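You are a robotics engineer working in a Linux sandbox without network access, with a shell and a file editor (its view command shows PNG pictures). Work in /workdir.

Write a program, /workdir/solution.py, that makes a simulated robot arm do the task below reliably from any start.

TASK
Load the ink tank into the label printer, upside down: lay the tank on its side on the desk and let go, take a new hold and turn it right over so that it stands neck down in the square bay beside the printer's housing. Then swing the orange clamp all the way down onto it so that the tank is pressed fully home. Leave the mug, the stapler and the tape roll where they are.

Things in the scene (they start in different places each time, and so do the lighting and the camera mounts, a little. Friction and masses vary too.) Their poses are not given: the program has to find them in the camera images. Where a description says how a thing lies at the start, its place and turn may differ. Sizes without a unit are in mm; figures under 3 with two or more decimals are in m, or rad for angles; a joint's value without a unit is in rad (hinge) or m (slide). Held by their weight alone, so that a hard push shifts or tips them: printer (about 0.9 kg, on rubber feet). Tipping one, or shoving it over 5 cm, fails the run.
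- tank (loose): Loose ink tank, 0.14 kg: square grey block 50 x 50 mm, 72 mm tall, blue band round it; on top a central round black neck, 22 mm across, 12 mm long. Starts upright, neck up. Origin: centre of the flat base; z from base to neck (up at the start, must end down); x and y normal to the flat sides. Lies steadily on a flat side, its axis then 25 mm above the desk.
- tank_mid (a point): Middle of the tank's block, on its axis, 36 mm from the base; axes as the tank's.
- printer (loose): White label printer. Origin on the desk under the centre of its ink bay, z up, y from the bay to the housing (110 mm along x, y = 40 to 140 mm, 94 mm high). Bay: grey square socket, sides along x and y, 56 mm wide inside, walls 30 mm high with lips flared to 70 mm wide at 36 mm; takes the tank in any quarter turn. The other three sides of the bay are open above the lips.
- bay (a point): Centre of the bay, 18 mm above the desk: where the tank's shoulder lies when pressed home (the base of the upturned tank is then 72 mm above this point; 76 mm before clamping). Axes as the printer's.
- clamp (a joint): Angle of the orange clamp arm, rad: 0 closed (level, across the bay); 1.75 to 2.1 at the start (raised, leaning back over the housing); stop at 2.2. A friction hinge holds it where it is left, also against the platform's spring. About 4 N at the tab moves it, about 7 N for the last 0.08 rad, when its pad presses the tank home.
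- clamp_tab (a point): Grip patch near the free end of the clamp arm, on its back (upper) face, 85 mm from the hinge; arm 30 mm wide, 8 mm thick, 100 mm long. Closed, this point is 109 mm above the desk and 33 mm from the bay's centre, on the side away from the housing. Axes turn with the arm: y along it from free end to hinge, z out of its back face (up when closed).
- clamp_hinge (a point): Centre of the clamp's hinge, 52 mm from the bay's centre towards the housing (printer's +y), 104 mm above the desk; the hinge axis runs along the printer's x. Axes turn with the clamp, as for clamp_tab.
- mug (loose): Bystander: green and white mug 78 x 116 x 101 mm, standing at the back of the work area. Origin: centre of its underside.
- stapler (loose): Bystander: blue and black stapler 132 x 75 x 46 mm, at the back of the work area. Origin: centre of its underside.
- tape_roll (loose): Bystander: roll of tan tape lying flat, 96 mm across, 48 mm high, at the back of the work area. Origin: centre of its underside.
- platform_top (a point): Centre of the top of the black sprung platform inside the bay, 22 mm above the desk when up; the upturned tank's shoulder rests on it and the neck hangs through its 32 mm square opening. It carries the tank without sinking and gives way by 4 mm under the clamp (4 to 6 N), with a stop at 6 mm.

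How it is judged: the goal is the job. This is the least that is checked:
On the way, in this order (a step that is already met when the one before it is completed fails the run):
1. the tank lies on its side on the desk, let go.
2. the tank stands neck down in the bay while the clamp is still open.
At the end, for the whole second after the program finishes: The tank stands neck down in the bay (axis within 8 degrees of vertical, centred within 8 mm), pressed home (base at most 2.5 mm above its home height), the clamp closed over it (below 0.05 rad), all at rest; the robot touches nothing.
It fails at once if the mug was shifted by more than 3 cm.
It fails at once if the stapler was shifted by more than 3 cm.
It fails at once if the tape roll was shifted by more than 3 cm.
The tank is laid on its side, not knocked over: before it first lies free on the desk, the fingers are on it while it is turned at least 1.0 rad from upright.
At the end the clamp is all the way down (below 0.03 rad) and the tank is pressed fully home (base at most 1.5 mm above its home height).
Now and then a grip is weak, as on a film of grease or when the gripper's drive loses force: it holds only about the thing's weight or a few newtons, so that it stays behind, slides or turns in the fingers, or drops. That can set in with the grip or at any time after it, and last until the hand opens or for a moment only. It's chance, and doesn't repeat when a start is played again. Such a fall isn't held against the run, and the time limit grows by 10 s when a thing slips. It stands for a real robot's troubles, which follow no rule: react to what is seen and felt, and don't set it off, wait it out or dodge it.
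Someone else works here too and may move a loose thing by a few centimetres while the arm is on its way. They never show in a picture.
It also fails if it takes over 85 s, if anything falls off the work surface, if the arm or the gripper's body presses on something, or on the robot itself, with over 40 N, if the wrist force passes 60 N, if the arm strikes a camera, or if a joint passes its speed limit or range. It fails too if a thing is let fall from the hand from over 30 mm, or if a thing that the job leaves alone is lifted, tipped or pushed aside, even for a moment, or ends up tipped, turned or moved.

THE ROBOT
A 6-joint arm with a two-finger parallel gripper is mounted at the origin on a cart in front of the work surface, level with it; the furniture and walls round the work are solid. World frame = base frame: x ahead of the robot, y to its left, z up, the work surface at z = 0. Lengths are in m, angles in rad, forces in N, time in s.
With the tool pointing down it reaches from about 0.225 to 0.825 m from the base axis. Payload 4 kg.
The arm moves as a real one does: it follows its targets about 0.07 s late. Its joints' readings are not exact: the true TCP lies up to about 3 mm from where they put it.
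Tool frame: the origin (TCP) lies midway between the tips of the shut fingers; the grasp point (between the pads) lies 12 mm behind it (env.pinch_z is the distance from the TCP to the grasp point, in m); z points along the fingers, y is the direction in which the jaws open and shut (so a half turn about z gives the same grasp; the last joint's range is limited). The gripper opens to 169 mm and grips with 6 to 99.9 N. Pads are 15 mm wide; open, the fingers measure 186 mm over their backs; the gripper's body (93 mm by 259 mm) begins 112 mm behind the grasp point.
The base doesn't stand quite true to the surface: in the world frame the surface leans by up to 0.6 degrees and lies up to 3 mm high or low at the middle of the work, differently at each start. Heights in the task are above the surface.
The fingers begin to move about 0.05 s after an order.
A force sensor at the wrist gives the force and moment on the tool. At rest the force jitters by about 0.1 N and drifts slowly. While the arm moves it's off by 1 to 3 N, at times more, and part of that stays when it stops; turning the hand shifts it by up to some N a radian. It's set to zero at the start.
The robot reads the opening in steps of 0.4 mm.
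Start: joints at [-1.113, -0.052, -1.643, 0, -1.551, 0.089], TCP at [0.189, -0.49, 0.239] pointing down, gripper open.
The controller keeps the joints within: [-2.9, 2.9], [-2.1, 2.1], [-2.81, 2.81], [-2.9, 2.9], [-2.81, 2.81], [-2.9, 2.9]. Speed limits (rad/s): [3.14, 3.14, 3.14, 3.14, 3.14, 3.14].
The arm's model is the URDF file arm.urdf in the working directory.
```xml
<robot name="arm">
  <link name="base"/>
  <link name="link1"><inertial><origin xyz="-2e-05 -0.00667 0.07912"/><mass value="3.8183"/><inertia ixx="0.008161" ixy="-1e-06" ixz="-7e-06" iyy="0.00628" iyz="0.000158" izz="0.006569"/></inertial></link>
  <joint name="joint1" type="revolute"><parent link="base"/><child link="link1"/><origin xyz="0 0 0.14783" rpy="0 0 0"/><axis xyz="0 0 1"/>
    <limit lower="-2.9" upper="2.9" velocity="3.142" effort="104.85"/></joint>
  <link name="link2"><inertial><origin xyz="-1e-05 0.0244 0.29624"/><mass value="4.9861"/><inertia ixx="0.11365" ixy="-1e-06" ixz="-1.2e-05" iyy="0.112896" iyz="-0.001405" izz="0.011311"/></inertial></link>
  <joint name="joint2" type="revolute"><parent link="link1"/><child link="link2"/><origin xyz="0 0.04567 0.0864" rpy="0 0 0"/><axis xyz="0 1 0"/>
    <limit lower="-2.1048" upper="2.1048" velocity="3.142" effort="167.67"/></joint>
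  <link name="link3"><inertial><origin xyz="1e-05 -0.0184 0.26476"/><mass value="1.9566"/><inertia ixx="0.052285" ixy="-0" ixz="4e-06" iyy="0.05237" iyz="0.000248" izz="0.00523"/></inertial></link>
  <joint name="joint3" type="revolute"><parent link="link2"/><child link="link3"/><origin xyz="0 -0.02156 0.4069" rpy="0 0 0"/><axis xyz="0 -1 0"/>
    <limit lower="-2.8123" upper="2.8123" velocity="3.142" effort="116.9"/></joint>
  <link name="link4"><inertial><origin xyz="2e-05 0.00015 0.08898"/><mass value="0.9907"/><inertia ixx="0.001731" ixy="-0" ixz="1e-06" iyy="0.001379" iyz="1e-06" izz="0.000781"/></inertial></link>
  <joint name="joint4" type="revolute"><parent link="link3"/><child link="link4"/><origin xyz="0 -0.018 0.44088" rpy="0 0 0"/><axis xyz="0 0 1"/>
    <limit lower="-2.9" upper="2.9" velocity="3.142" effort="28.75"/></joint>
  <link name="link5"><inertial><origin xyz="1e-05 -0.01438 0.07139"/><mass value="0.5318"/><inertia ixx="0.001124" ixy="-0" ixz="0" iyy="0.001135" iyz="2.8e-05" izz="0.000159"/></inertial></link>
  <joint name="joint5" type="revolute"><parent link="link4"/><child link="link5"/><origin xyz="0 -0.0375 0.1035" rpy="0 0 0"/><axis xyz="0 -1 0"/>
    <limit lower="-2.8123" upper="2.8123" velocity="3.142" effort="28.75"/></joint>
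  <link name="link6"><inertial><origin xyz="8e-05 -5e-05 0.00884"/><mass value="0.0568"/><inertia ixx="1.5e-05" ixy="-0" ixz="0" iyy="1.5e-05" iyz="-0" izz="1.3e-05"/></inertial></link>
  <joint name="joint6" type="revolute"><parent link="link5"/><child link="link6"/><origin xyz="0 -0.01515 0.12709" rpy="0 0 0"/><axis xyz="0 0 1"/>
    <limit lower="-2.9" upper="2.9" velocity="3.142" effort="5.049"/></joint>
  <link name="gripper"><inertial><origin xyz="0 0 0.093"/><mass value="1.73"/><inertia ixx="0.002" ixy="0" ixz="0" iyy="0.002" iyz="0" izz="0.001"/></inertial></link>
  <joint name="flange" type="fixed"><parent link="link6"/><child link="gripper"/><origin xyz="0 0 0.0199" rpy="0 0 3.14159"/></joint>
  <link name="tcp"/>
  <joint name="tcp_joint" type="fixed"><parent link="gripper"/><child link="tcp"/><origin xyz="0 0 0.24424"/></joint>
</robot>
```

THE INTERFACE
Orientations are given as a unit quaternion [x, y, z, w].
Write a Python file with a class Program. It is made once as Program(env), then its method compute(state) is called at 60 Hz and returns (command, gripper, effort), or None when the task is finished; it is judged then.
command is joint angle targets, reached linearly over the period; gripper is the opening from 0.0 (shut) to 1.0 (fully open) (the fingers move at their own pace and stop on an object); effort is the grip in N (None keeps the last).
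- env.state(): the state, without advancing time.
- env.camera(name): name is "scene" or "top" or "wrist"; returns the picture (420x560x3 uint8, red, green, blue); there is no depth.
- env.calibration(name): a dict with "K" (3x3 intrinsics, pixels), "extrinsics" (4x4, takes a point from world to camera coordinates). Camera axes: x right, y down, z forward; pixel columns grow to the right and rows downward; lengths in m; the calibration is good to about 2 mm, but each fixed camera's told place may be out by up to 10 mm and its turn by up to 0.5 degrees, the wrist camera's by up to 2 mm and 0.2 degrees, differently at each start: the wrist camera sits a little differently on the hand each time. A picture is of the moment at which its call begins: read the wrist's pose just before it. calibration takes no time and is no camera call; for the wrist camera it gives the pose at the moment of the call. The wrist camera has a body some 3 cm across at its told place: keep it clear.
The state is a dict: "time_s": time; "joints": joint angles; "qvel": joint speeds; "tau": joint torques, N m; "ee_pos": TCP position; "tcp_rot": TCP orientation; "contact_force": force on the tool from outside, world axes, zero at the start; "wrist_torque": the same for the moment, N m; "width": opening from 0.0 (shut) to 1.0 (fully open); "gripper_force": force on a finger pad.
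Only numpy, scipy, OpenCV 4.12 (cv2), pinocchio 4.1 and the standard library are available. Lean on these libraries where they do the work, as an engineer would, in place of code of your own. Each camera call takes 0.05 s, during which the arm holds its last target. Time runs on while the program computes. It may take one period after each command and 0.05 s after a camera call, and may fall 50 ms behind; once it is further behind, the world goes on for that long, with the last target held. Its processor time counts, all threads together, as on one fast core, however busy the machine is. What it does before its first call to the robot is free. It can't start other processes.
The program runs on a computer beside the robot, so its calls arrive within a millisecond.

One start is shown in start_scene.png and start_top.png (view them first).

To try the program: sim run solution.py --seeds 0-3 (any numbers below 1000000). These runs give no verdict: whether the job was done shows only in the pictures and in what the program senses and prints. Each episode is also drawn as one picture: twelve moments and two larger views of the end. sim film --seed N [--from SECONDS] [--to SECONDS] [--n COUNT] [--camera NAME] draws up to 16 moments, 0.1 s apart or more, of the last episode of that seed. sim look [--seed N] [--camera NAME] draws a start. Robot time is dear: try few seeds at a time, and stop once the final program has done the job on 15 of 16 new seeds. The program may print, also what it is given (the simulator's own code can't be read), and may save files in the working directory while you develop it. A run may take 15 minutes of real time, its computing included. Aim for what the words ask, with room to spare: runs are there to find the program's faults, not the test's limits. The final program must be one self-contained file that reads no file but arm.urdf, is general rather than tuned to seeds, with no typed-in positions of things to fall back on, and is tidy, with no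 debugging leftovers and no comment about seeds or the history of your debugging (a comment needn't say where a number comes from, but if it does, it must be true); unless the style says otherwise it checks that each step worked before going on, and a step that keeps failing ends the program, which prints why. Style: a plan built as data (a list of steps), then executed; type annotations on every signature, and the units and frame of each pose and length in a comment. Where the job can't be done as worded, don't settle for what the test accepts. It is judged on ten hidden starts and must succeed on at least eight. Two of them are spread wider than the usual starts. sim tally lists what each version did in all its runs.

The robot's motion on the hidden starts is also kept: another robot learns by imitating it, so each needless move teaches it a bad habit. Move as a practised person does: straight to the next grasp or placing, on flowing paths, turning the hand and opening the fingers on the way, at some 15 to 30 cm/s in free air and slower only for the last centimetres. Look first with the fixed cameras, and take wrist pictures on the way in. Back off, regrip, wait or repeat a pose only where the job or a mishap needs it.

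View /workdir/start_scene.png

View /workdir/start_top.png

```bash
cd /workdir; ls -la; sim --help; sim run --help; sim look --help; sim film --help; nproc; python3 --version; which python python3
```

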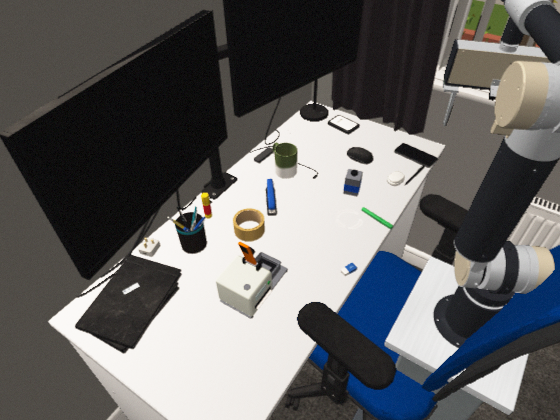

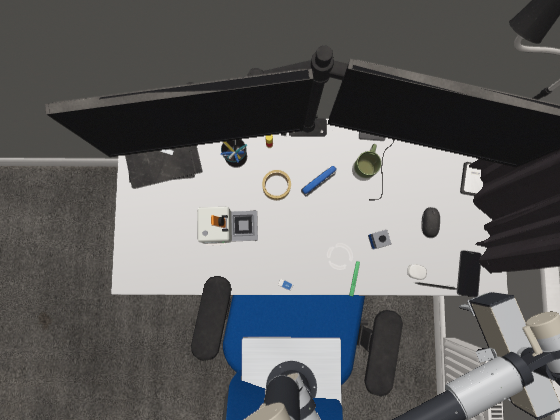

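```text
total 684
drwxr-xr-x  3 agent agent   4096 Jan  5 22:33 .
drwxr-xr-x 23 root  root    4096 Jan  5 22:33 ..
-rw-r--r--  1 agent agent   3042 Jan  1  1970 arm.urdf
drwxr-xr-x  2 agent agent   4096 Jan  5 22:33 pics
-rw-r--r--  1 agent agent 388139 Jan  1  1970 start_scene.png
-rw-r--r--  1 agent agent 292090 Jan  1  1970 start_top.png
usage: sim [-h] {run,look,film,tally} ...

positional arguments:
  {run,look,film,tally}

options:
  -h, --help            show this help message and exit
usage: sim run [-h] [--seeds SEEDS] [--film] program

positional arguments:
  program

options:
  -h, --help     show this help message and exit
  --seeds SEEDS
  --film
usage: sim look [-h] [--seed SEED] [--camera CAMERA]

options:
  -h, --help       show this help message and exit
  --seed SEED
  --camera CAMERA
usage: sim film [-h] [--seed SEED] [--from START] [--to STOP] [--n N]
                [--camera CAMERA]

options:
  -h, --help       show this help message and exit
  --seed SEED
  --from START
  --to STOP
  --n N
  --camera CAMERA
4
Python 3.13.15
/bin/python
/bin/python3
```

```bash
cd /workdir; cat arm.urdf | head -5; for s in 0 1 2 3 4 5 6 7; do sim look --seed $s --camera top; done; sim look --seed 0 --camera wrist; sim look --seed 0; ls pics; python -c "import cv2,scipy,pinocchio;print(cv2.__version__,scipy.__version__,pinocchio.__version__)"; pip list 2>/dev/null
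```

```text
<robot name="arm">
  <link name="base"/>
  <link name="link1"><inertial><origin xyz="-2e-05 -0.00667 0.07912"/><mass value="3.8183"/><inertia ixx="0.008161" ixy="-1e-06" ixz="-7e-06" iyy="0.00628" iyz="0.000158" izz="0.006569"/></inertial></link>
  <joint name="joint1" type="revolute"><parent link="base"/><child link="link1"/><origin xyz="0 0 0.14783" rpy="0 0 0"/><axis xyz="0 0 1"/>
    <limit lower="-2.9" upper="2.9" velocity="3.142" effort="104.85"/></joint>
picture: /workdir/pics/look_1.png
picture: /workdir/pics/look_2.png
picture: /workdir/pics/look_3.png
picture: /workdir/pics/look_4.png
picture: /workdir/pics/look_5.png
picture: /workdir/pics/look_6.png
picture: /workdir/pics/look_7.png
picture: /workdir/pics/look_8.png
picture: /workdir/pics/look_9.png
picture: /workdir/pics/look_10.png
look_1.png
look_10.png
look_2.png
look_3.png
look_4.png
look_5.png
look_6.png
look_7.png
look_8.png
look_9.png
4.12.0 1.16.1 4.1.0
```

```bash
cd /workdir; python -c "
import cv2,numpy as np
I=[cv2.imread(f'pics/look_{i}.png') for i in range(1,11)]
print([i.shape for i in I])
I=[cv2.resize(i,(560,420)) for i in I]
cv2.imwrite('pics/m.png',np.vstack([np.hstack(I[0:3]),np.hstack(I[3:6]),np.hstack(I[6:9])]))"
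```

View /workdir/pics/m.png

```text
[(420, 560, 3), (420, 560, 3), (420, 560, 3), (420, 560, 3), (420, 560, 3), (420, 560, 3), (420, 560, 3), (420, 560, 3), (420, 560, 3), (420, 560, 3)]
```

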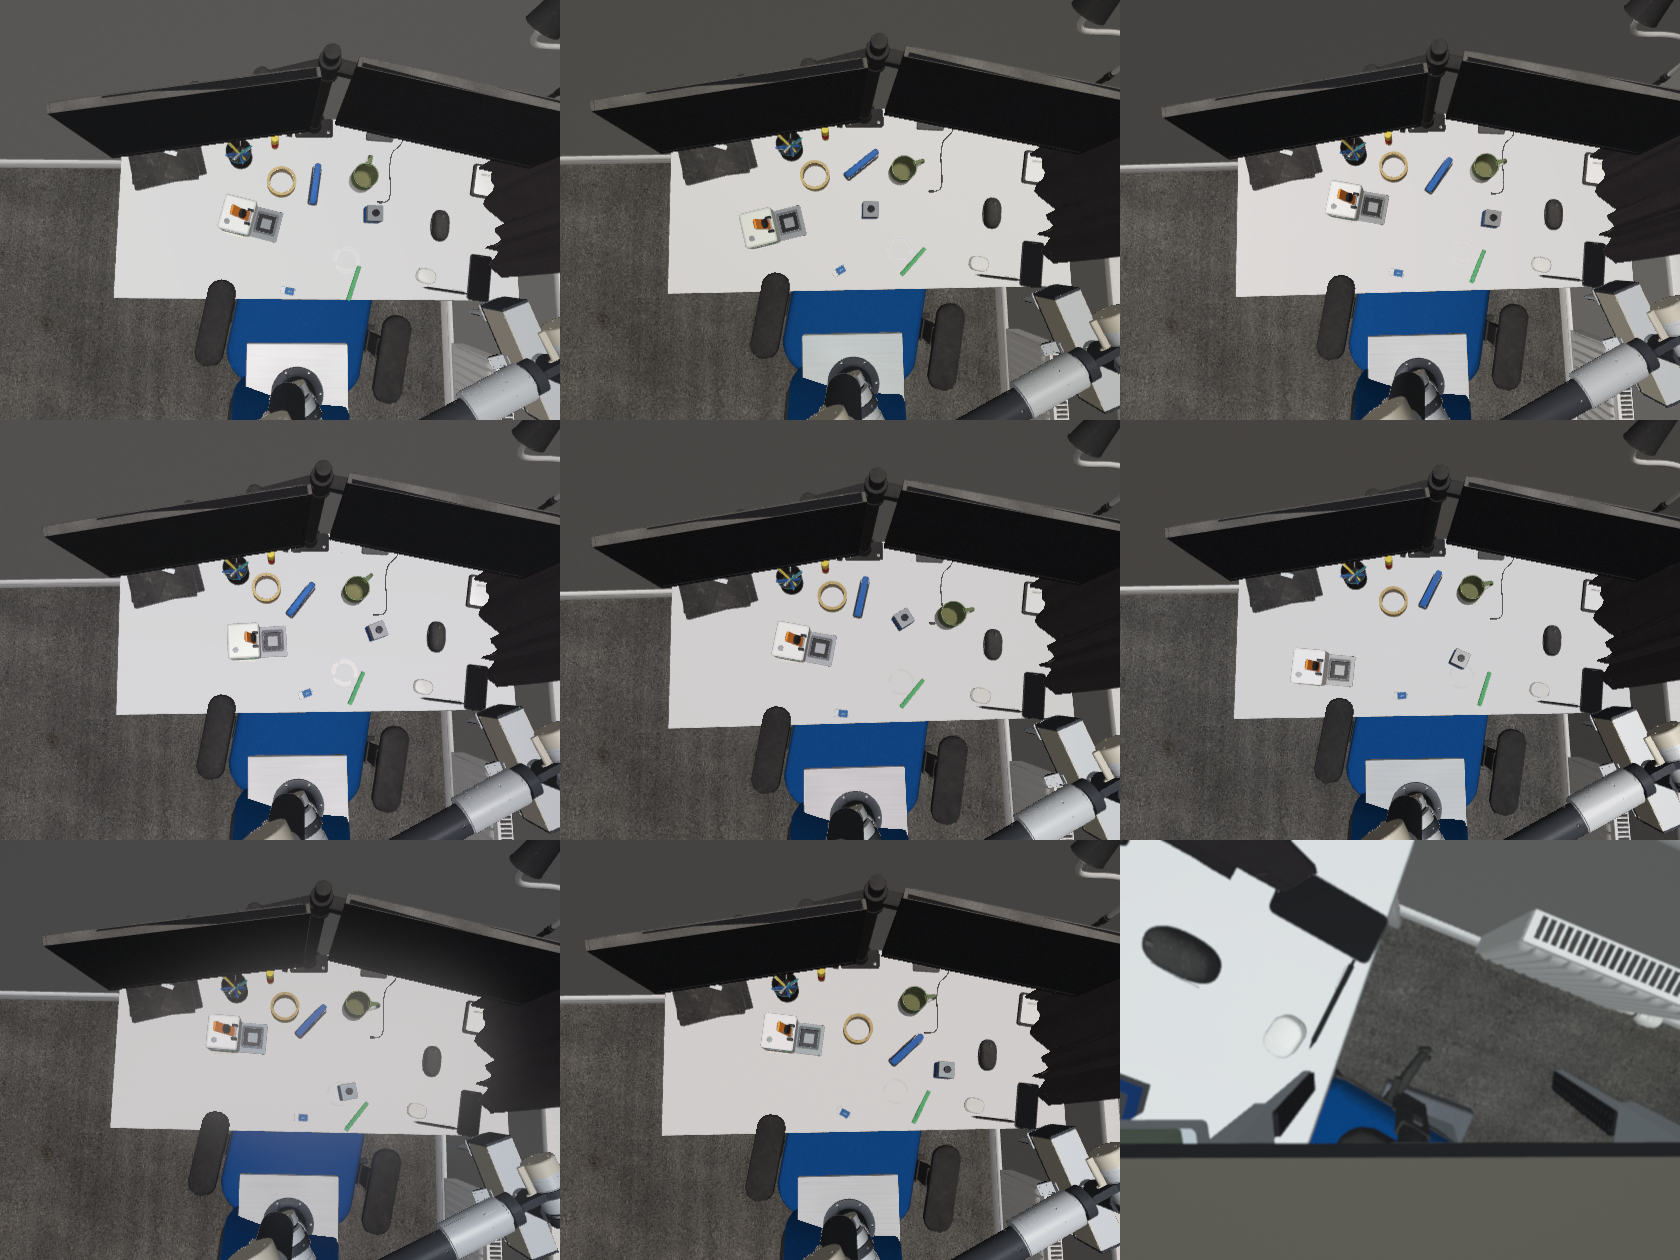

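```bash
cd /workdir; mkdir -p dev data; cat > dev/probe0.py <<'E'
import numpy as np, pickle, time
class Program:
    def __init__(s, env):
        s.env=env
    def compute(s, st):
        e=s.env
        d={'st':st}
        np.set_printoptions(precision=4,suppress=True)
        for n in ['scene','top','wrist']:
            c=e.calibration(n); d[n]=(e.camera(n),c)
            print(n,np.array(c['K']),np.linalg.inv(c['extrinsics']),c.keys())
        print(st, e.pinch_z, [a for a in dir(e) if not a.startswith('_')])
        pickle.dump(d,open('data/p0_%d.pkl'%(time.time()*1000%1e8),'wb'))
        return None
E
sim run dev/probe0.py --seeds 0; ls data pics
```

```text
seed 0: ran (1.45 s)
  peaks (forces smoothed over 0.04 s; joint_speed as a share of its limit): {'wrist_N': 0.02, 'joint_speed': 0.0}
  printed:
    scene [[415.1173   0.     281.1549]
     [  0.     415.1173 212.3002]
     [  0.       0.       1.    ]] [[-0.8412 -0.3785  0.3862  0.086 ]
     [-0.5403  0.6157 -0.5735  0.6742]
     [-0.0207 -0.6911 -0.7225  0.9413]
     [ 0.      0.      0.      1.    ]] dict_keys(['K', 'extrinsics'])
    top [[439.7241   0.     278.4638]
     [  0.     439.7241 211.3776]
     [  0.       0.       1.    ]] [[-0.0002 -0.9914  0.1311  0.3862]
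     [-1.      0.0007  0.0038  0.0549]
     [-0.0039 -0.1311 -0.9914  1.4371]
     [ 0.      0.      0.      1.    ]] dict_keys(['K', 'extrinsics'])
    wrist [[327.3153   0.     284.4961]
     [  0.     327.3153 204.7644]
     [  0.       0.       1.    ]] [[-0.9323 -0.353  -0.0785  0.2352]
     [-0.3616  0.9086  0.209  -0.5512]
     [-0.0025  0.2233 -0.9748  0.4611]
     [ 0.      0.      0.      1.    ]] dict_keys(['K', 'extrinsics'])
    {'time_s': 0.0, 'joints': array([-1.1117, -0.0525, -1.6453,  0.0035, -1.5526,  0.0887]), 'qvel': array([ 0.0016, -0.0007, -0.0025, -0.0009, -0.0016, -0.0003]), 'tau': array([  0.1863, -24.445 ,  22.1954,  -1.3303,   0.0155,   0.0071]), 'ee_pos': array([ 0.1905, -0.4874,  0.2372]), 'tcp_rot': array([ 0.8252, -0.5649, -0.0008, -0.0025]), 'contact_force': array([0., 0., 0.]), 'wrist_torque': array([-0.0001, -0.0007,  0.0004]), 'gripper_force': 0.0, 'width': 0.9994677075940382} 0.0115 ['IKError', 'calibration', 'camera', 'pinch_z', 'state']
1 run
data:
p0_88577680.pkl

pics:
look_1.png
look_10.png
look_2.png
look_3.png
look_4.png
look_5.png
look_6.png
look_7.png
look_8.png
look_9.png
m.png
```

```bash
cd /workdir; ls . dev data; cat > dev/c.py <<'E'
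import pickle,glob,numpy as np,cv2
from scipy.spatial.transform import Rotation as R
np.set_printoptions(precision=4,suppress=True)
d=pickle.load(open(glob.glob('data/p0*')[0],'rb'))
st=d['st'];T=np.eye(4);T[:3,:3]=R.from_quat(st['tcp_rot']).as_matrix();T[:3,3]=st['ee_pos']
print(T);print(np.linalg.inv(T)@np.linalg.inv(d['wrist'][1]['extrinsics']))
def bp(n,u,v,z=0):
    c=d[n][1];E=np.linalg.inv(c['extrinsics']);r=E[:3,:3]@np.linalg.solve(c['K'],[u,v,1]);return E[:3,3]+r*(z-E[2,3])/r[2]
for nm,p in dict(fl=(114,297),fr=(490,302),bay=(266,223,.03),tank=(375,213,.07),mug=(365,177,.1),mouse=(440,225),pen1=(358,267),pen2=(349,298),usb=(289,291),buds=(426,275),back=(315,130),cup=(239,153,.1)).items(): print(nm,bp('top',*p))
for n in ['top','scene','wrist']: cv2.imwrite(f'pics/z_{n}.png',cv2.resize(d[n][0][...,::-1],None,fx=3,fy=3,interpolation=cv2.INTER_CUBIC))
E
python dev/c.py
```

View /workdir/pics/z_top.png

View /workdir/pics/z_scene.png

```text
.:
arm.urdf
data
dev
pics
start_scene.png
start_top.png

data:
p0_88577680.pkl

dev:
probe0.py
[[ 0.3619 -0.9322  0.0015  0.1905]
 [-0.9322 -0.3619  0.005  -0.4874]
 [-0.0041 -0.0032 -1.      0.2372]
 [ 0.      0.      0.      1.    ]]
[[-0.0003 -0.9757 -0.2193  0.0747]
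 [ 1.     -0.0004  0.0006 -0.0192]
 [-0.0007 -0.2193  0.9757 -0.2241]
 [ 0.      0.      0.      1.    ]]
fl [0.2986 0.5899 0.    ]
fr [ 0.2829 -0.6171  0.    ]
bay [0.5345 0.1005 0.03  ]
tank [ 0.5616 -0.2421  0.07  ]
mug [ 0.6702 -0.2079  0.1   ]
mouse [ 0.5308 -0.4691  0.    ]
pen1 [ 0.3942 -0.1972  0.    ]
pen2 [ 0.2955 -0.166   0.    ]
usb [0.3176 0.0266 0.    ]
buds [ 0.3685 -0.4161  0.    ]
back [ 0.8534 -0.063   0.    ]
cup [0.747  0.1833 0.1   ]
```

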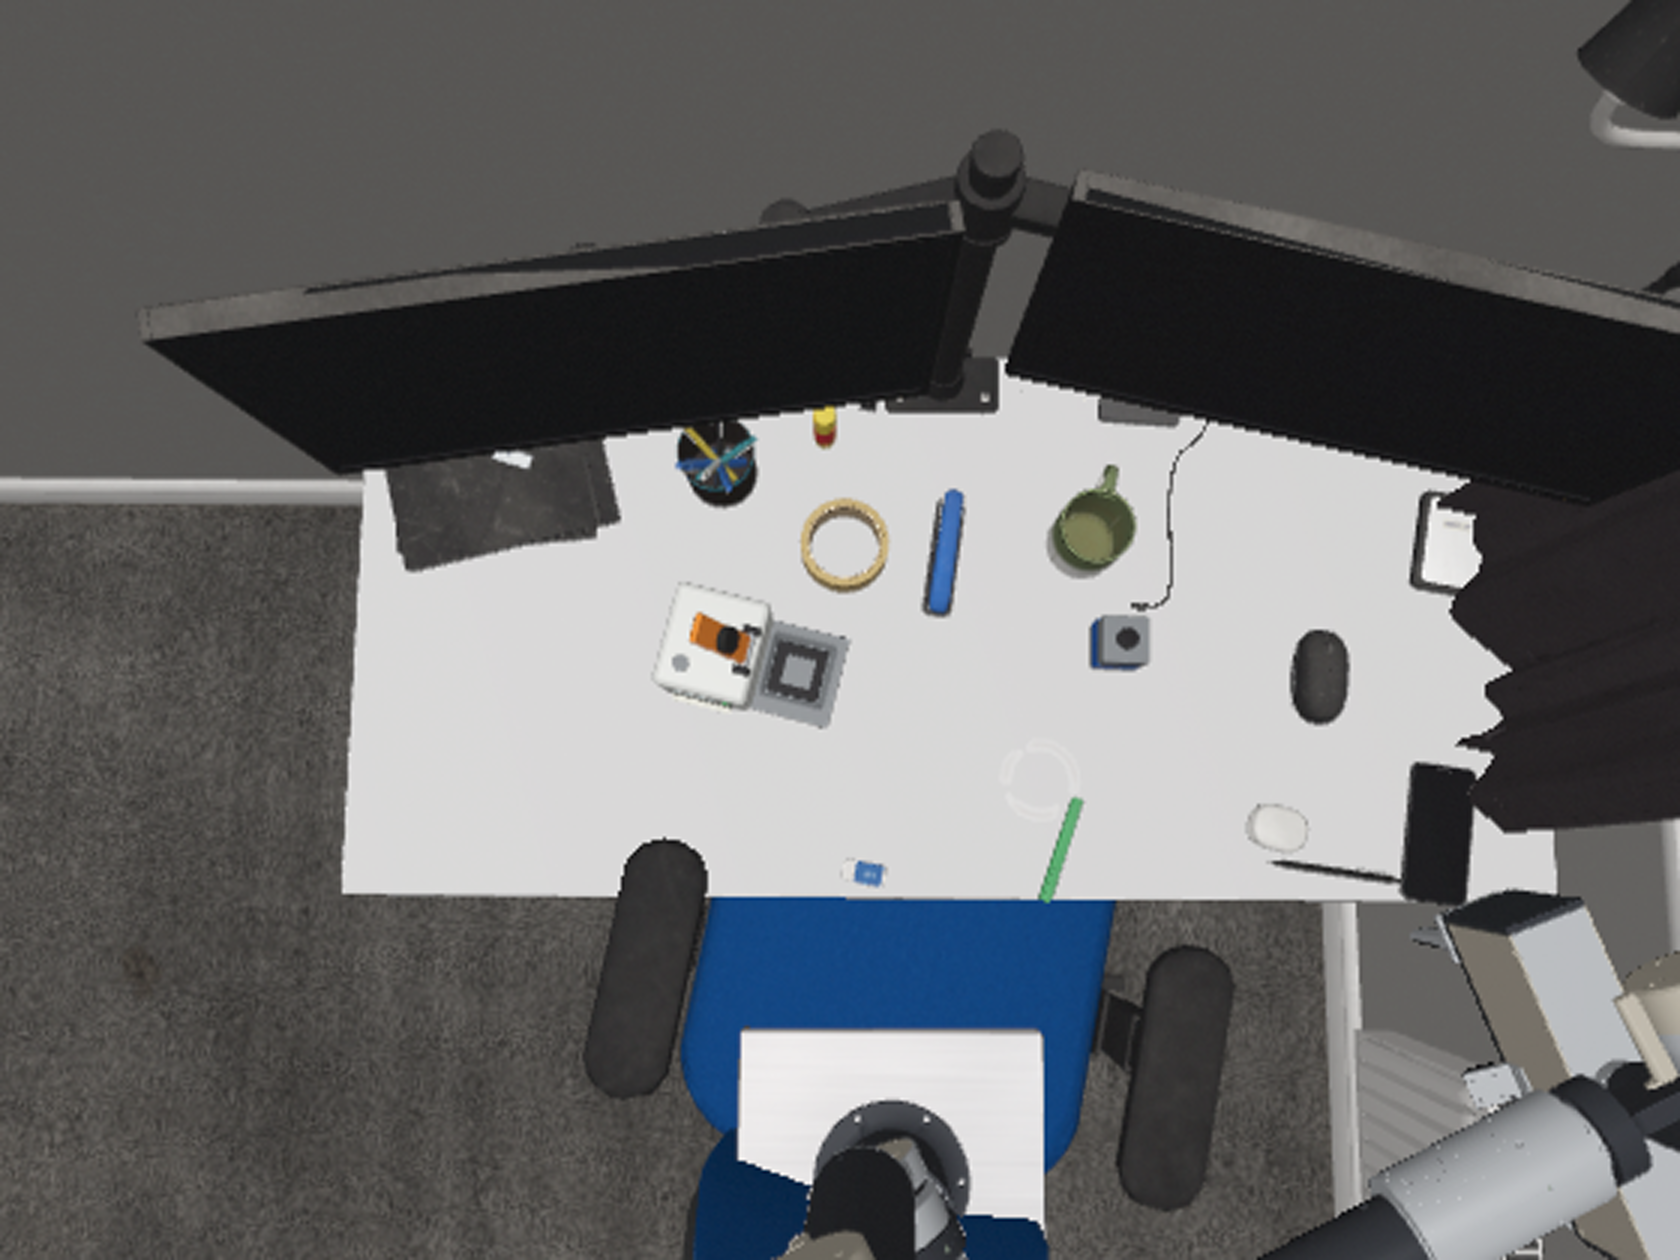

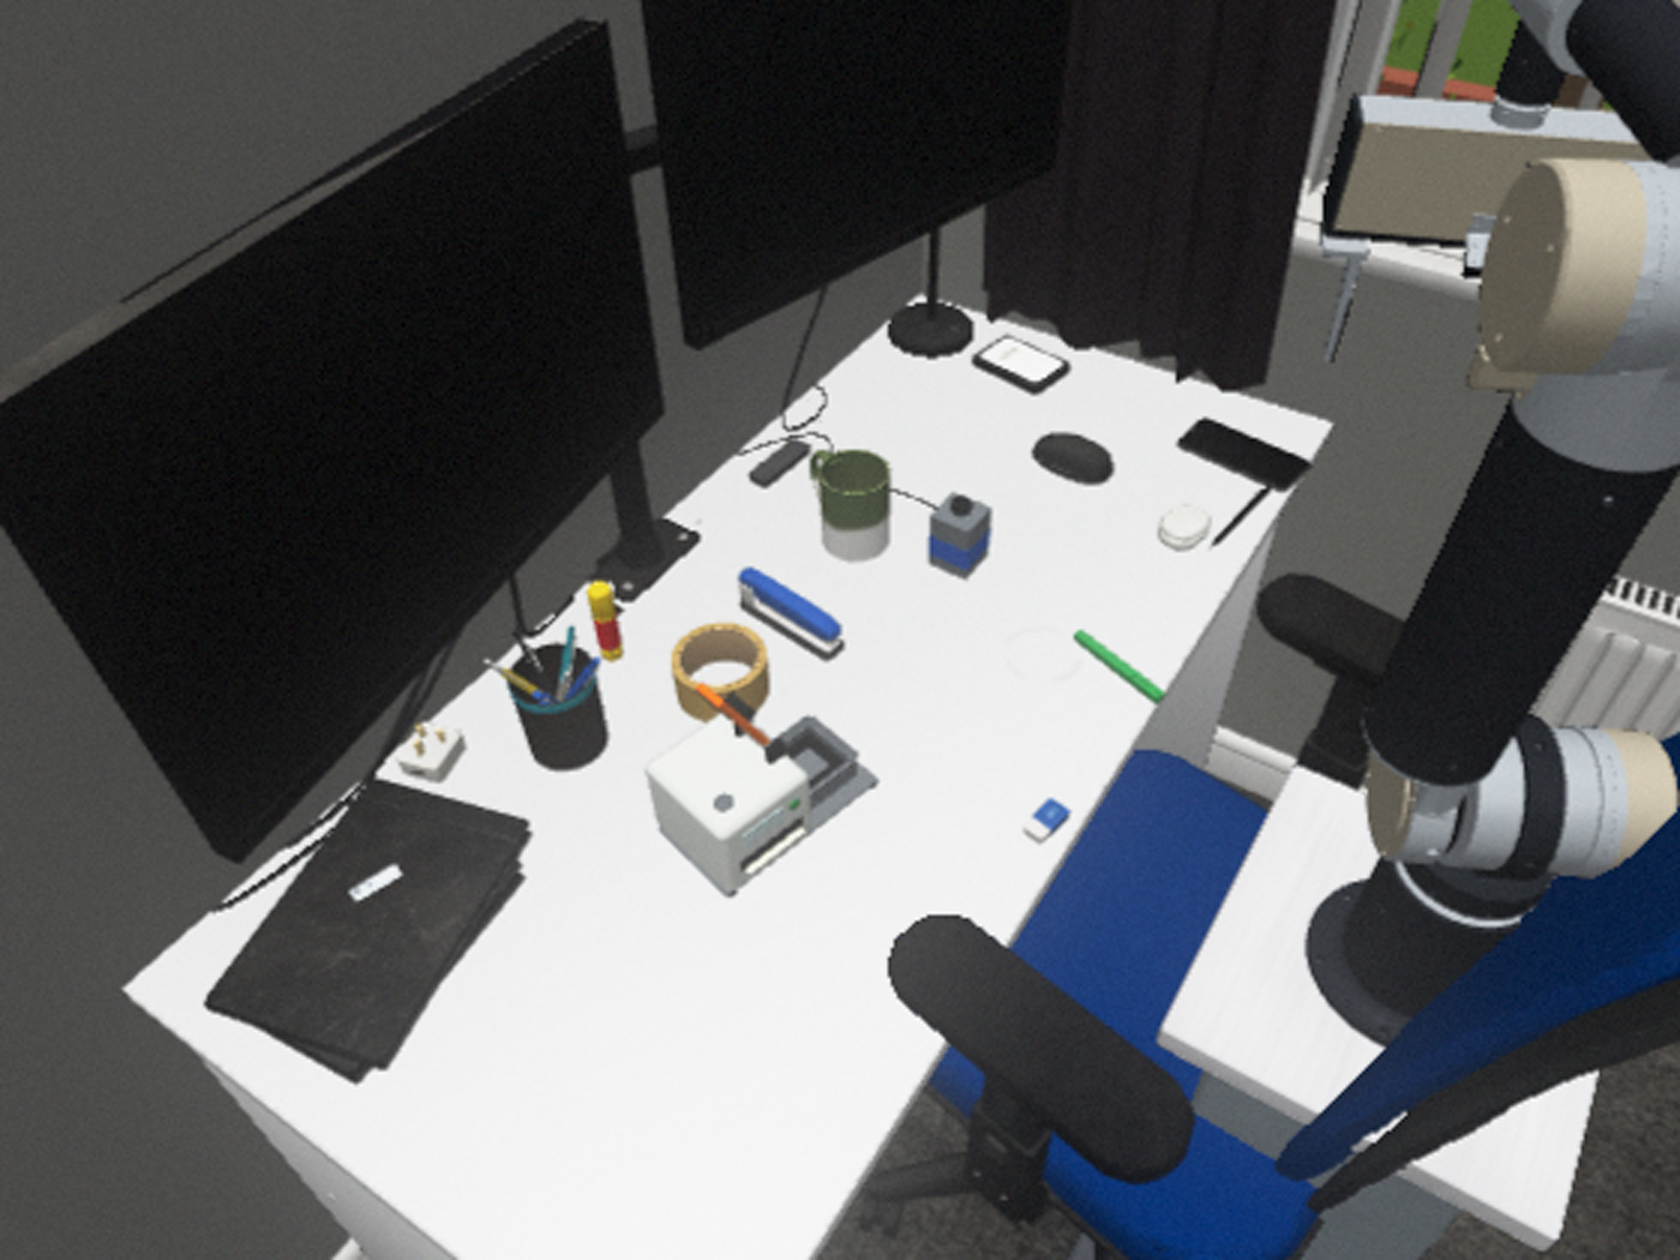

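```bash
cd /workdir; cat >> dev/c.py <<'E'
def ray(n,u,v):
    c=d[n][1];E=np.linalg.inv(c['extrinsics']);r=E[:3,:3]@np.linalg.solve(c['K'],[(u-1)/3,(v-1)/3,1]);return E[:3,3],r/np.linalg.norm(r)
def tri(a,b):
    A=0;B=0;rs=[ray('top',*a),ray('scene',*b)]
    for o,r in rs: P=np.eye(3)-np.outer(r,r);A=A+P;B=B+P@o
    p=np.linalg.solve(A,B);return p,np.linalg.norm(np.cross(p-rs[0][0],rs[0][1]))
for k,(a,b) in dict(monL_bl=((335,472),(232,860)),monL_br=((930,395),(662,412)),monL_tr=((958,225),(606,30)),monR_bl=((1008,372),(692,346)),armL=((668,842),(905,935)),armR=((1192,948),(1268,590)),neck=((1127,637),(961,503)),btn=((680,662),(723,802)),clamp=((696,627),(703,688)),plate=((830,727),(878,780)),curt=((1475,795),(1262,385)),eraser=((868,873),(1052,812))).items(): print(k,*tri(a,b))
E
python dev/c.py | tail -12
cat > dev/probe1.py <<'E'
import numpy as np, pickle, time, pinocchio as pin
from scipy.spatial.transform import Rotation as R, Slerp
M=pin.buildModelFromUrdf('arm.urdf');D=M.createData();F=M.getFrameId('tcp')
def ik(p,Rm,q):
    for i in range(20):
        J=pin.computeFrameJacobian(M,D,q,F,pin.LOCAL_WORLD_ALIGNED);pin.framesForwardKinematics(M,D,q);T=D.oMf[F]
        e=np.r_[p-T.translation,pin.log3(Rm@T.rotation.T)]
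        if np.abs(e).max()<1e-6:break
        q=q+J.T@np.linalg.solve(J@J.T+1e-5*np.eye(6),e)
    return q
def hand(yaw,tilt): return (R.from_euler('ZY',[yaw,-tilt],degrees=True)*R.from_euler('x',np.pi)).as_matrix()
class Program:
    def __init__(s, env): s.env=env;s.g=s.run();s.log=[]
    def compute(s,st): s.st=st;return next(s.g,None)
    def run(s):
        q=np.array(s.st['joints']);p=np.array(s.st['ee_pos']);Rm=R.from_quat(s.st['tcp_rot']).as_matrix()
        for P,y,t,w,T in [((.55,-.14,.17),90,-38,.6,3),((.55,-.18,.12),90,-38,.6,.8),((.48,-.1,.17),90,0,.3,1.5),((.51,.05,.14),78,45,.3,1.6),((.525,.095,.10),78,45,.3,1),((.5,.05,.24),78,20,0,1.3),((.55,.22,.25),78,-20,0,1.5),((.45,0,.2),0,0,.3,2)]:
            P=np.array(P);R1=hand(y,t);sl=Slerp([0,1],R.from_matrix([Rm,R1]));n=int(T*60)
            for i in range(1,n+16):
                u=min(i/n,1);u=u**3*(10-15*u+6*u*u);q=ik(p+(P-p)*u,sl(u).as_matrix(),q);yield q,w,30
            p,Rm=P,R1
            d={'st':s.st}
            for n in ['wrist','scene','top']: c=s.env.calibration(n);d[n]=(s.env.camera(n),c)
            s.log.append(d);print(q.round(2),(s.st['ee_pos']-P).round(4),s.st['contact_force'].round(2),s.st['width'])
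        pickle.dump(s.log,open('data/p1.pkl','wb'))
E
sim run dev/probe1.py --seeds 0; python -c "
import pickle,cv2,numpy as np
L=pickle.load(open('data/p1.pkl','rb'))
for n in ['wrist','scene']:
  I=[d[n][0][...,::-1] for d in L]+[L[3]['top'][0][...,::-1]]
  cv2.imwrite(f'pics/m_{n}.png',np.vstack([np.hstack(I[0:3]),np.hstack(I[3:6]),np.hstack(I[6:9])]))"
```

View /workdir/pics/m_wrist.png

View /workdir/pics/m_scene.png

```text
monL_bl [0.6893 0.5152 0.259 ] 0.005126185717039352
monL_br [ 0.7643 -0.0302  0.2493] 0.004819680741097481
monL_tr [ 0.7669 -0.029   0.5937] 0.009874326568155222
monR_bl [ 0.777  -0.0989  0.2784] 0.004205090619093249
armL [0.3456 0.23   0.0632] 0.008328918791613071
armR [ 0.2379 -0.3064  0.0553] 0.008081691430960027
neck [ 0.5578 -0.2455  0.0739] 0.007087644967461616
btn [0.5303 0.2169 0.0919] 0.006969798810548341
clamp [0.5544 0.1907 0.1967] 0.004247022230318429
plate [ 0.4702  0.0647 -0.0065] 0.006141887951694498
curt [ 0.3752 -0.5998  0.08  ] 0.02682252117844116
eraser [0.3118 0.0238 0.0102] 0.007943519442076689
seed 0: ran (17.2 s)
  peaks (forces smoothed over 0.04 s; joint_speed as a share of its limit): {'wrist_N': 2.36, 'joint_speed': 0.31}
  printed:
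    [ 0.25  0.09 -1.84 -0.65 -1.43 -1.16] [-0.0001  0.0003 -0.0001] [-0.35 -1.14  0.36] 0.5996806245564229
    [ 0.17  0.12 -1.91 -0.68 -1.32 -1.15] [ 0.0001  0.     -0.0001] [-0.37 -0.86  0.02] 0.5996806245564229
    [-0.11 -0.13 -1.84 -0.   -1.43 -1.68] [-0.0002  0.0004 -0.0004] [-0.52 -1.14  0.13] 0.29984031227821145
    [-0.39  0.01 -1.91  0.78 -1.44 -1.95] [0.0003 0.0005 0.0004] [-0.76 -0.21  0.37] 0.29984031227821145
    [-0.3   0.05 -1.95  0.81 -1.33 -1.95] [-0.0001  0.0005 -0.0001] [-0.7  -1.05 -0.46] 0.29984031227821145
    [-0.08 -0.17 -1.75  0.35 -1.51 -1.45] [-0.0004 -0.0001 -0.0006] [-0.78 -0.99 -0.5 ] 0.002324343506032647
    [ 0.61  0.33 -1.27 -0.24 -1.8  -0.77] [-0.0002  0.001   0.0004] [-0.53 -1.08  0.32] 0.002324343506032647
    [ 0.1  -0.24 -1.88  0.   -1.5   0.1 ] [-0.0001  0.0003  0.    ] [-0.37 -0.36 -0.15] 0.29984031227821145
seed 0 drawn, picture: /workdir/pics/film_2_0.png
1 run
```

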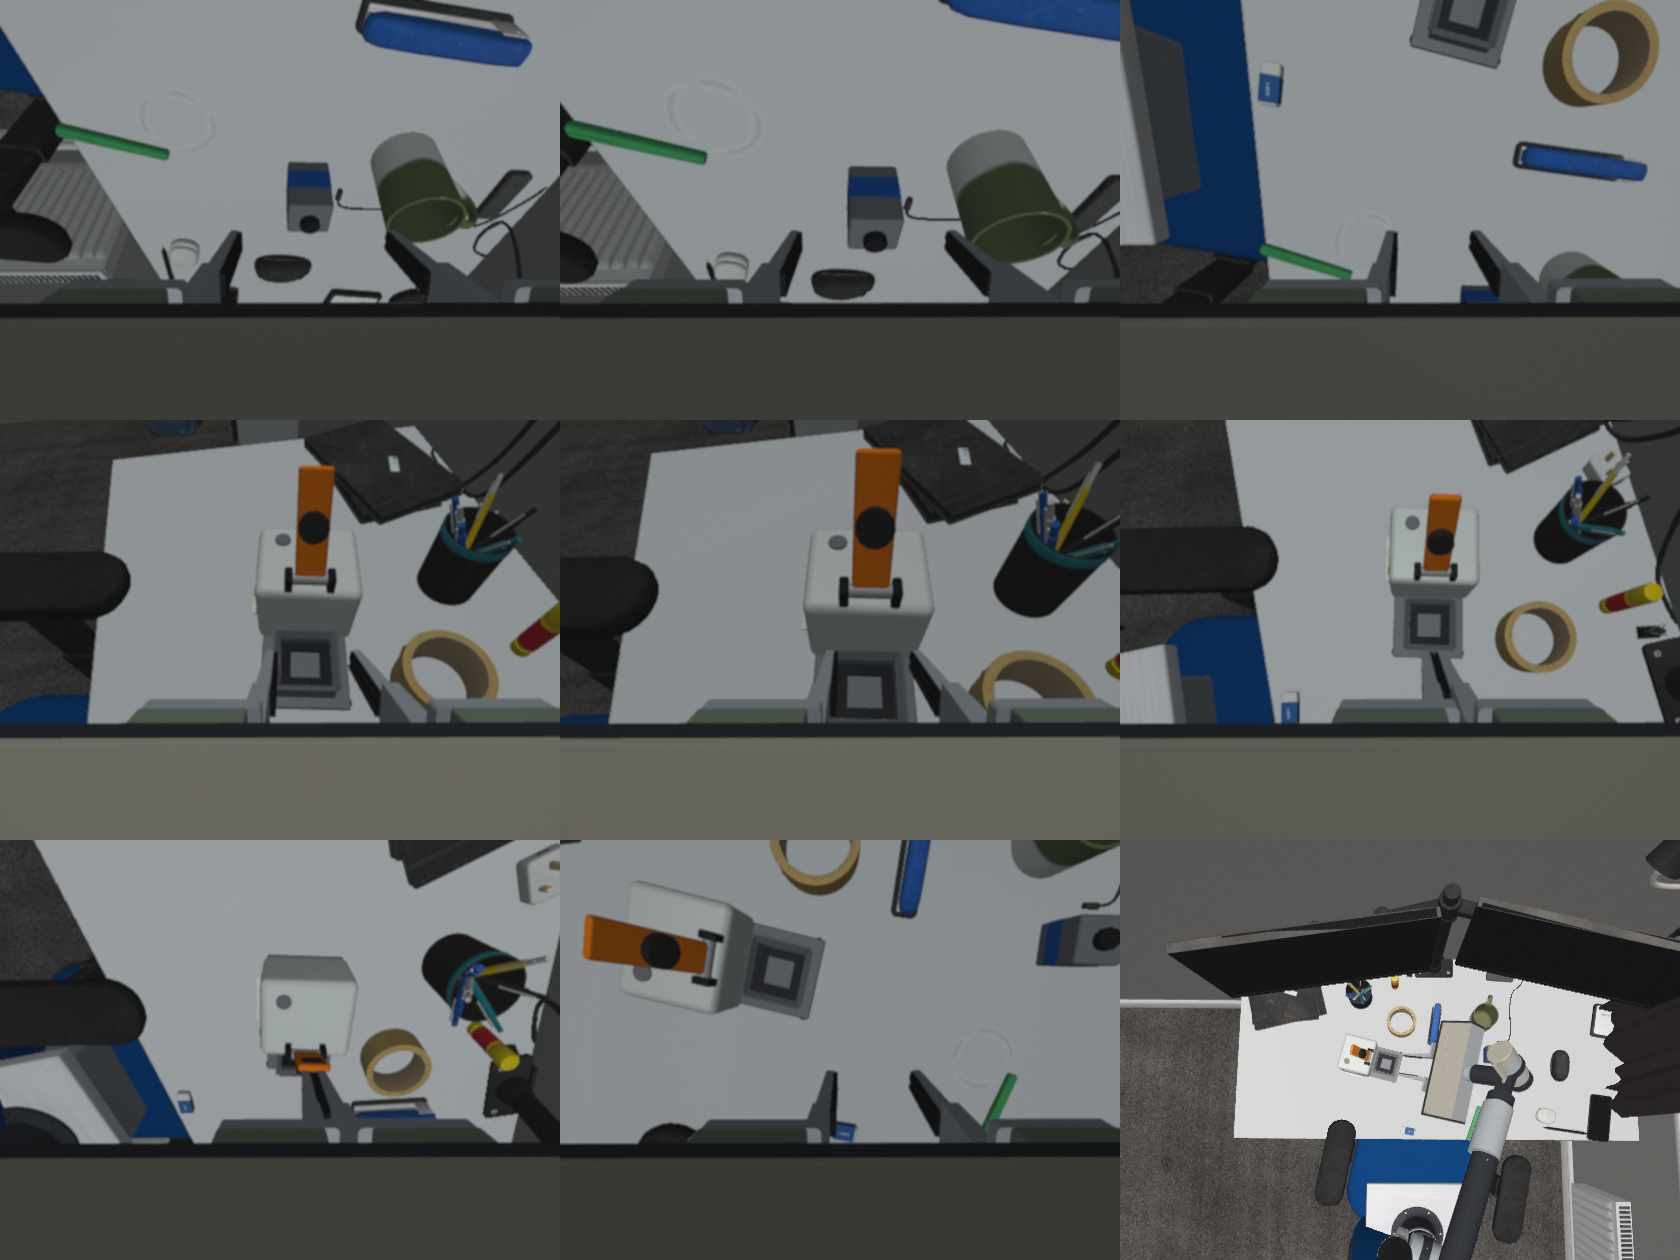

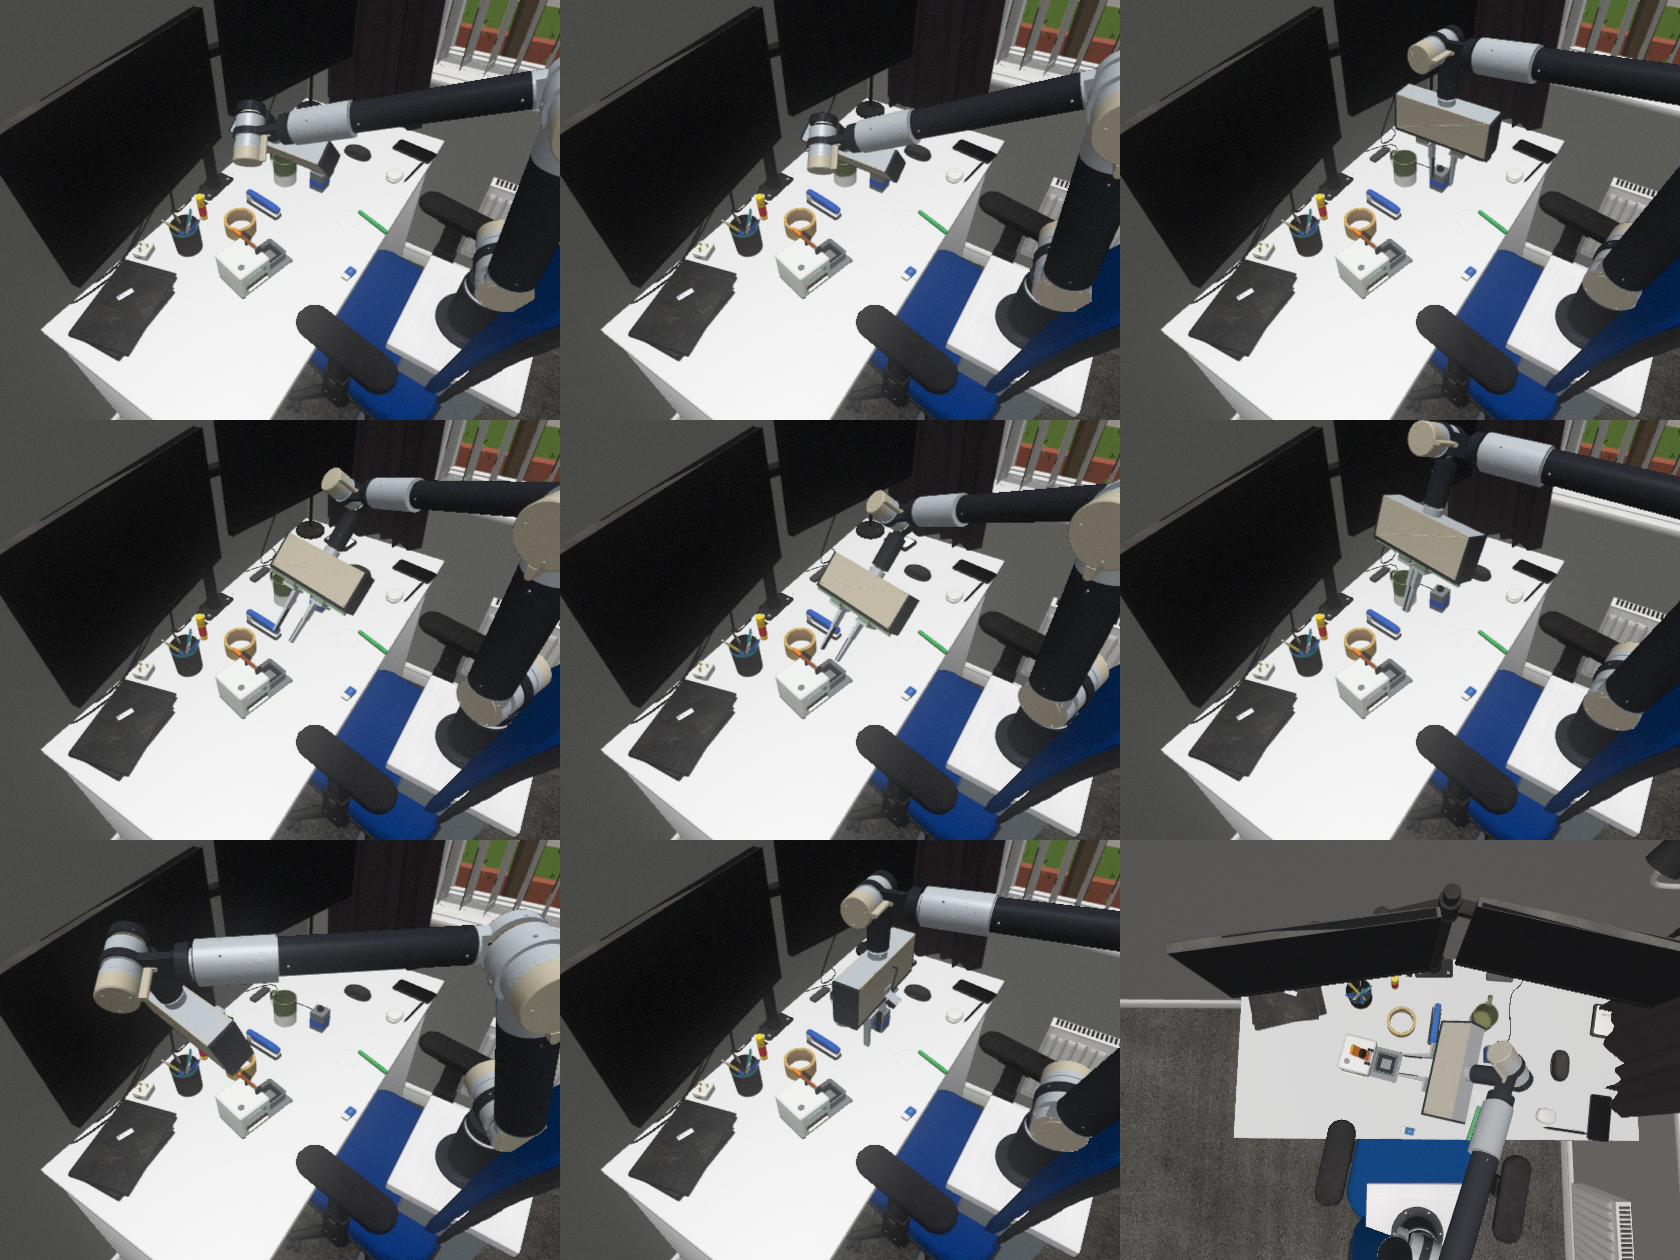

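```bash
cd /workdir; python -c "
import pickle,cv2,numpy as np
L=pickle.load(open('data/p1.pkl','rb'))
def c(i,n,x,y,w,g=1.6): return cv2.resize(np.clip(L[i][n][0][y:y+w,x:x+w,::-1]*g,0,255).astype('uint8'),(560,560),interpolation=cv2.INTER_CUBIC)
I=[c(1,'wrist',255,150,120),c(3,'wrist',220,120,180),c(7,'wrist',100,40,180),c(5,'wrist',230,70,180),c(2,'scene',260,80,120,1),c(7,'scene',240,80,140,1)]
cv2.imwrite('pics/m.png',np.vstack([np.hstack(I[0:3]),np.hstack(I[3:6])]))
print(L[1]['wrist'][0][160:256:3,315]); print(L[7]['wrist'][0][135,180:270:2])"
```

View /workdir/pics/m.png

```text
[[142 148 149]
 [143 148 150]
 [101 105 107]
 [ 50  54  55]
 [ 49  53  55]
 [ 46  51  60]
 [ 16  41  83]
 [ 15  41  83]
 [ 15  41  84]
 [ 18  43  84]
 [ 16  42  84]
 [ 14  41  85]
 [ 34  50  78]
 [ 49  53  55]
 [ 49  54  56]
 [ 51  54  56]
 [ 50  54  56]
 [ 50  54  56]
 [ 50  54  57]
 [ 52  56  58]
 [ 73  78  82]
 [ 77  83  87]
 [ 79  84  88]
 [ 73  79  82]
 [ 24  25  26]
 [ 16  16  18]
 [ 17  17  18]
 [ 24  25  27]
 [ 24  24  25]
 [ 25  25  27]
 [ 28  27  28]
 [121 125 127]]
[[ 66  68  69]
 [ 66  70  70]
 [ 68  73  76]
 [ 54  59  61]
 [ 51  54  57]
 [ 53  56  59]
 [ 43  45  48]
 [ 34  36  37]
 [ 35  36  38]
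 [ 34  35  37]
 [ 35  36  37]
 [ 35  35  36]
 [ 49  52  55]
 [ 81  87  90]
 [ 81  88  92]
 [ 82  89  92]
 [ 81  88  91]
 [ 82  88  92]
 [ 83  88  92]
 [ 82  88  92]
 [ 84  89  93]
 [ 83  88  93]
 [ 83  89  93]
 [ 83  90  93]
 [ 83  89  93]
 [ 81  88  91]
 [ 51  55  57]
 [ 36  36  38]
 [ 34  35  37]
 [ 36  37  37]
 [ 37  38  40]
 [ 59  63  67]
 [ 63  68  71]
 [ 63  69  72]
 [ 79  85  88]
 [ 84  90  94]
 [ 84  90  94]
 [ 84  90  94]
 [ 77  82  86]
 [111 116 117]
 [136 141 143]
 [135 140 142]
 [135 141 142]
 [136 141 143]
 [136 141 142]]
```

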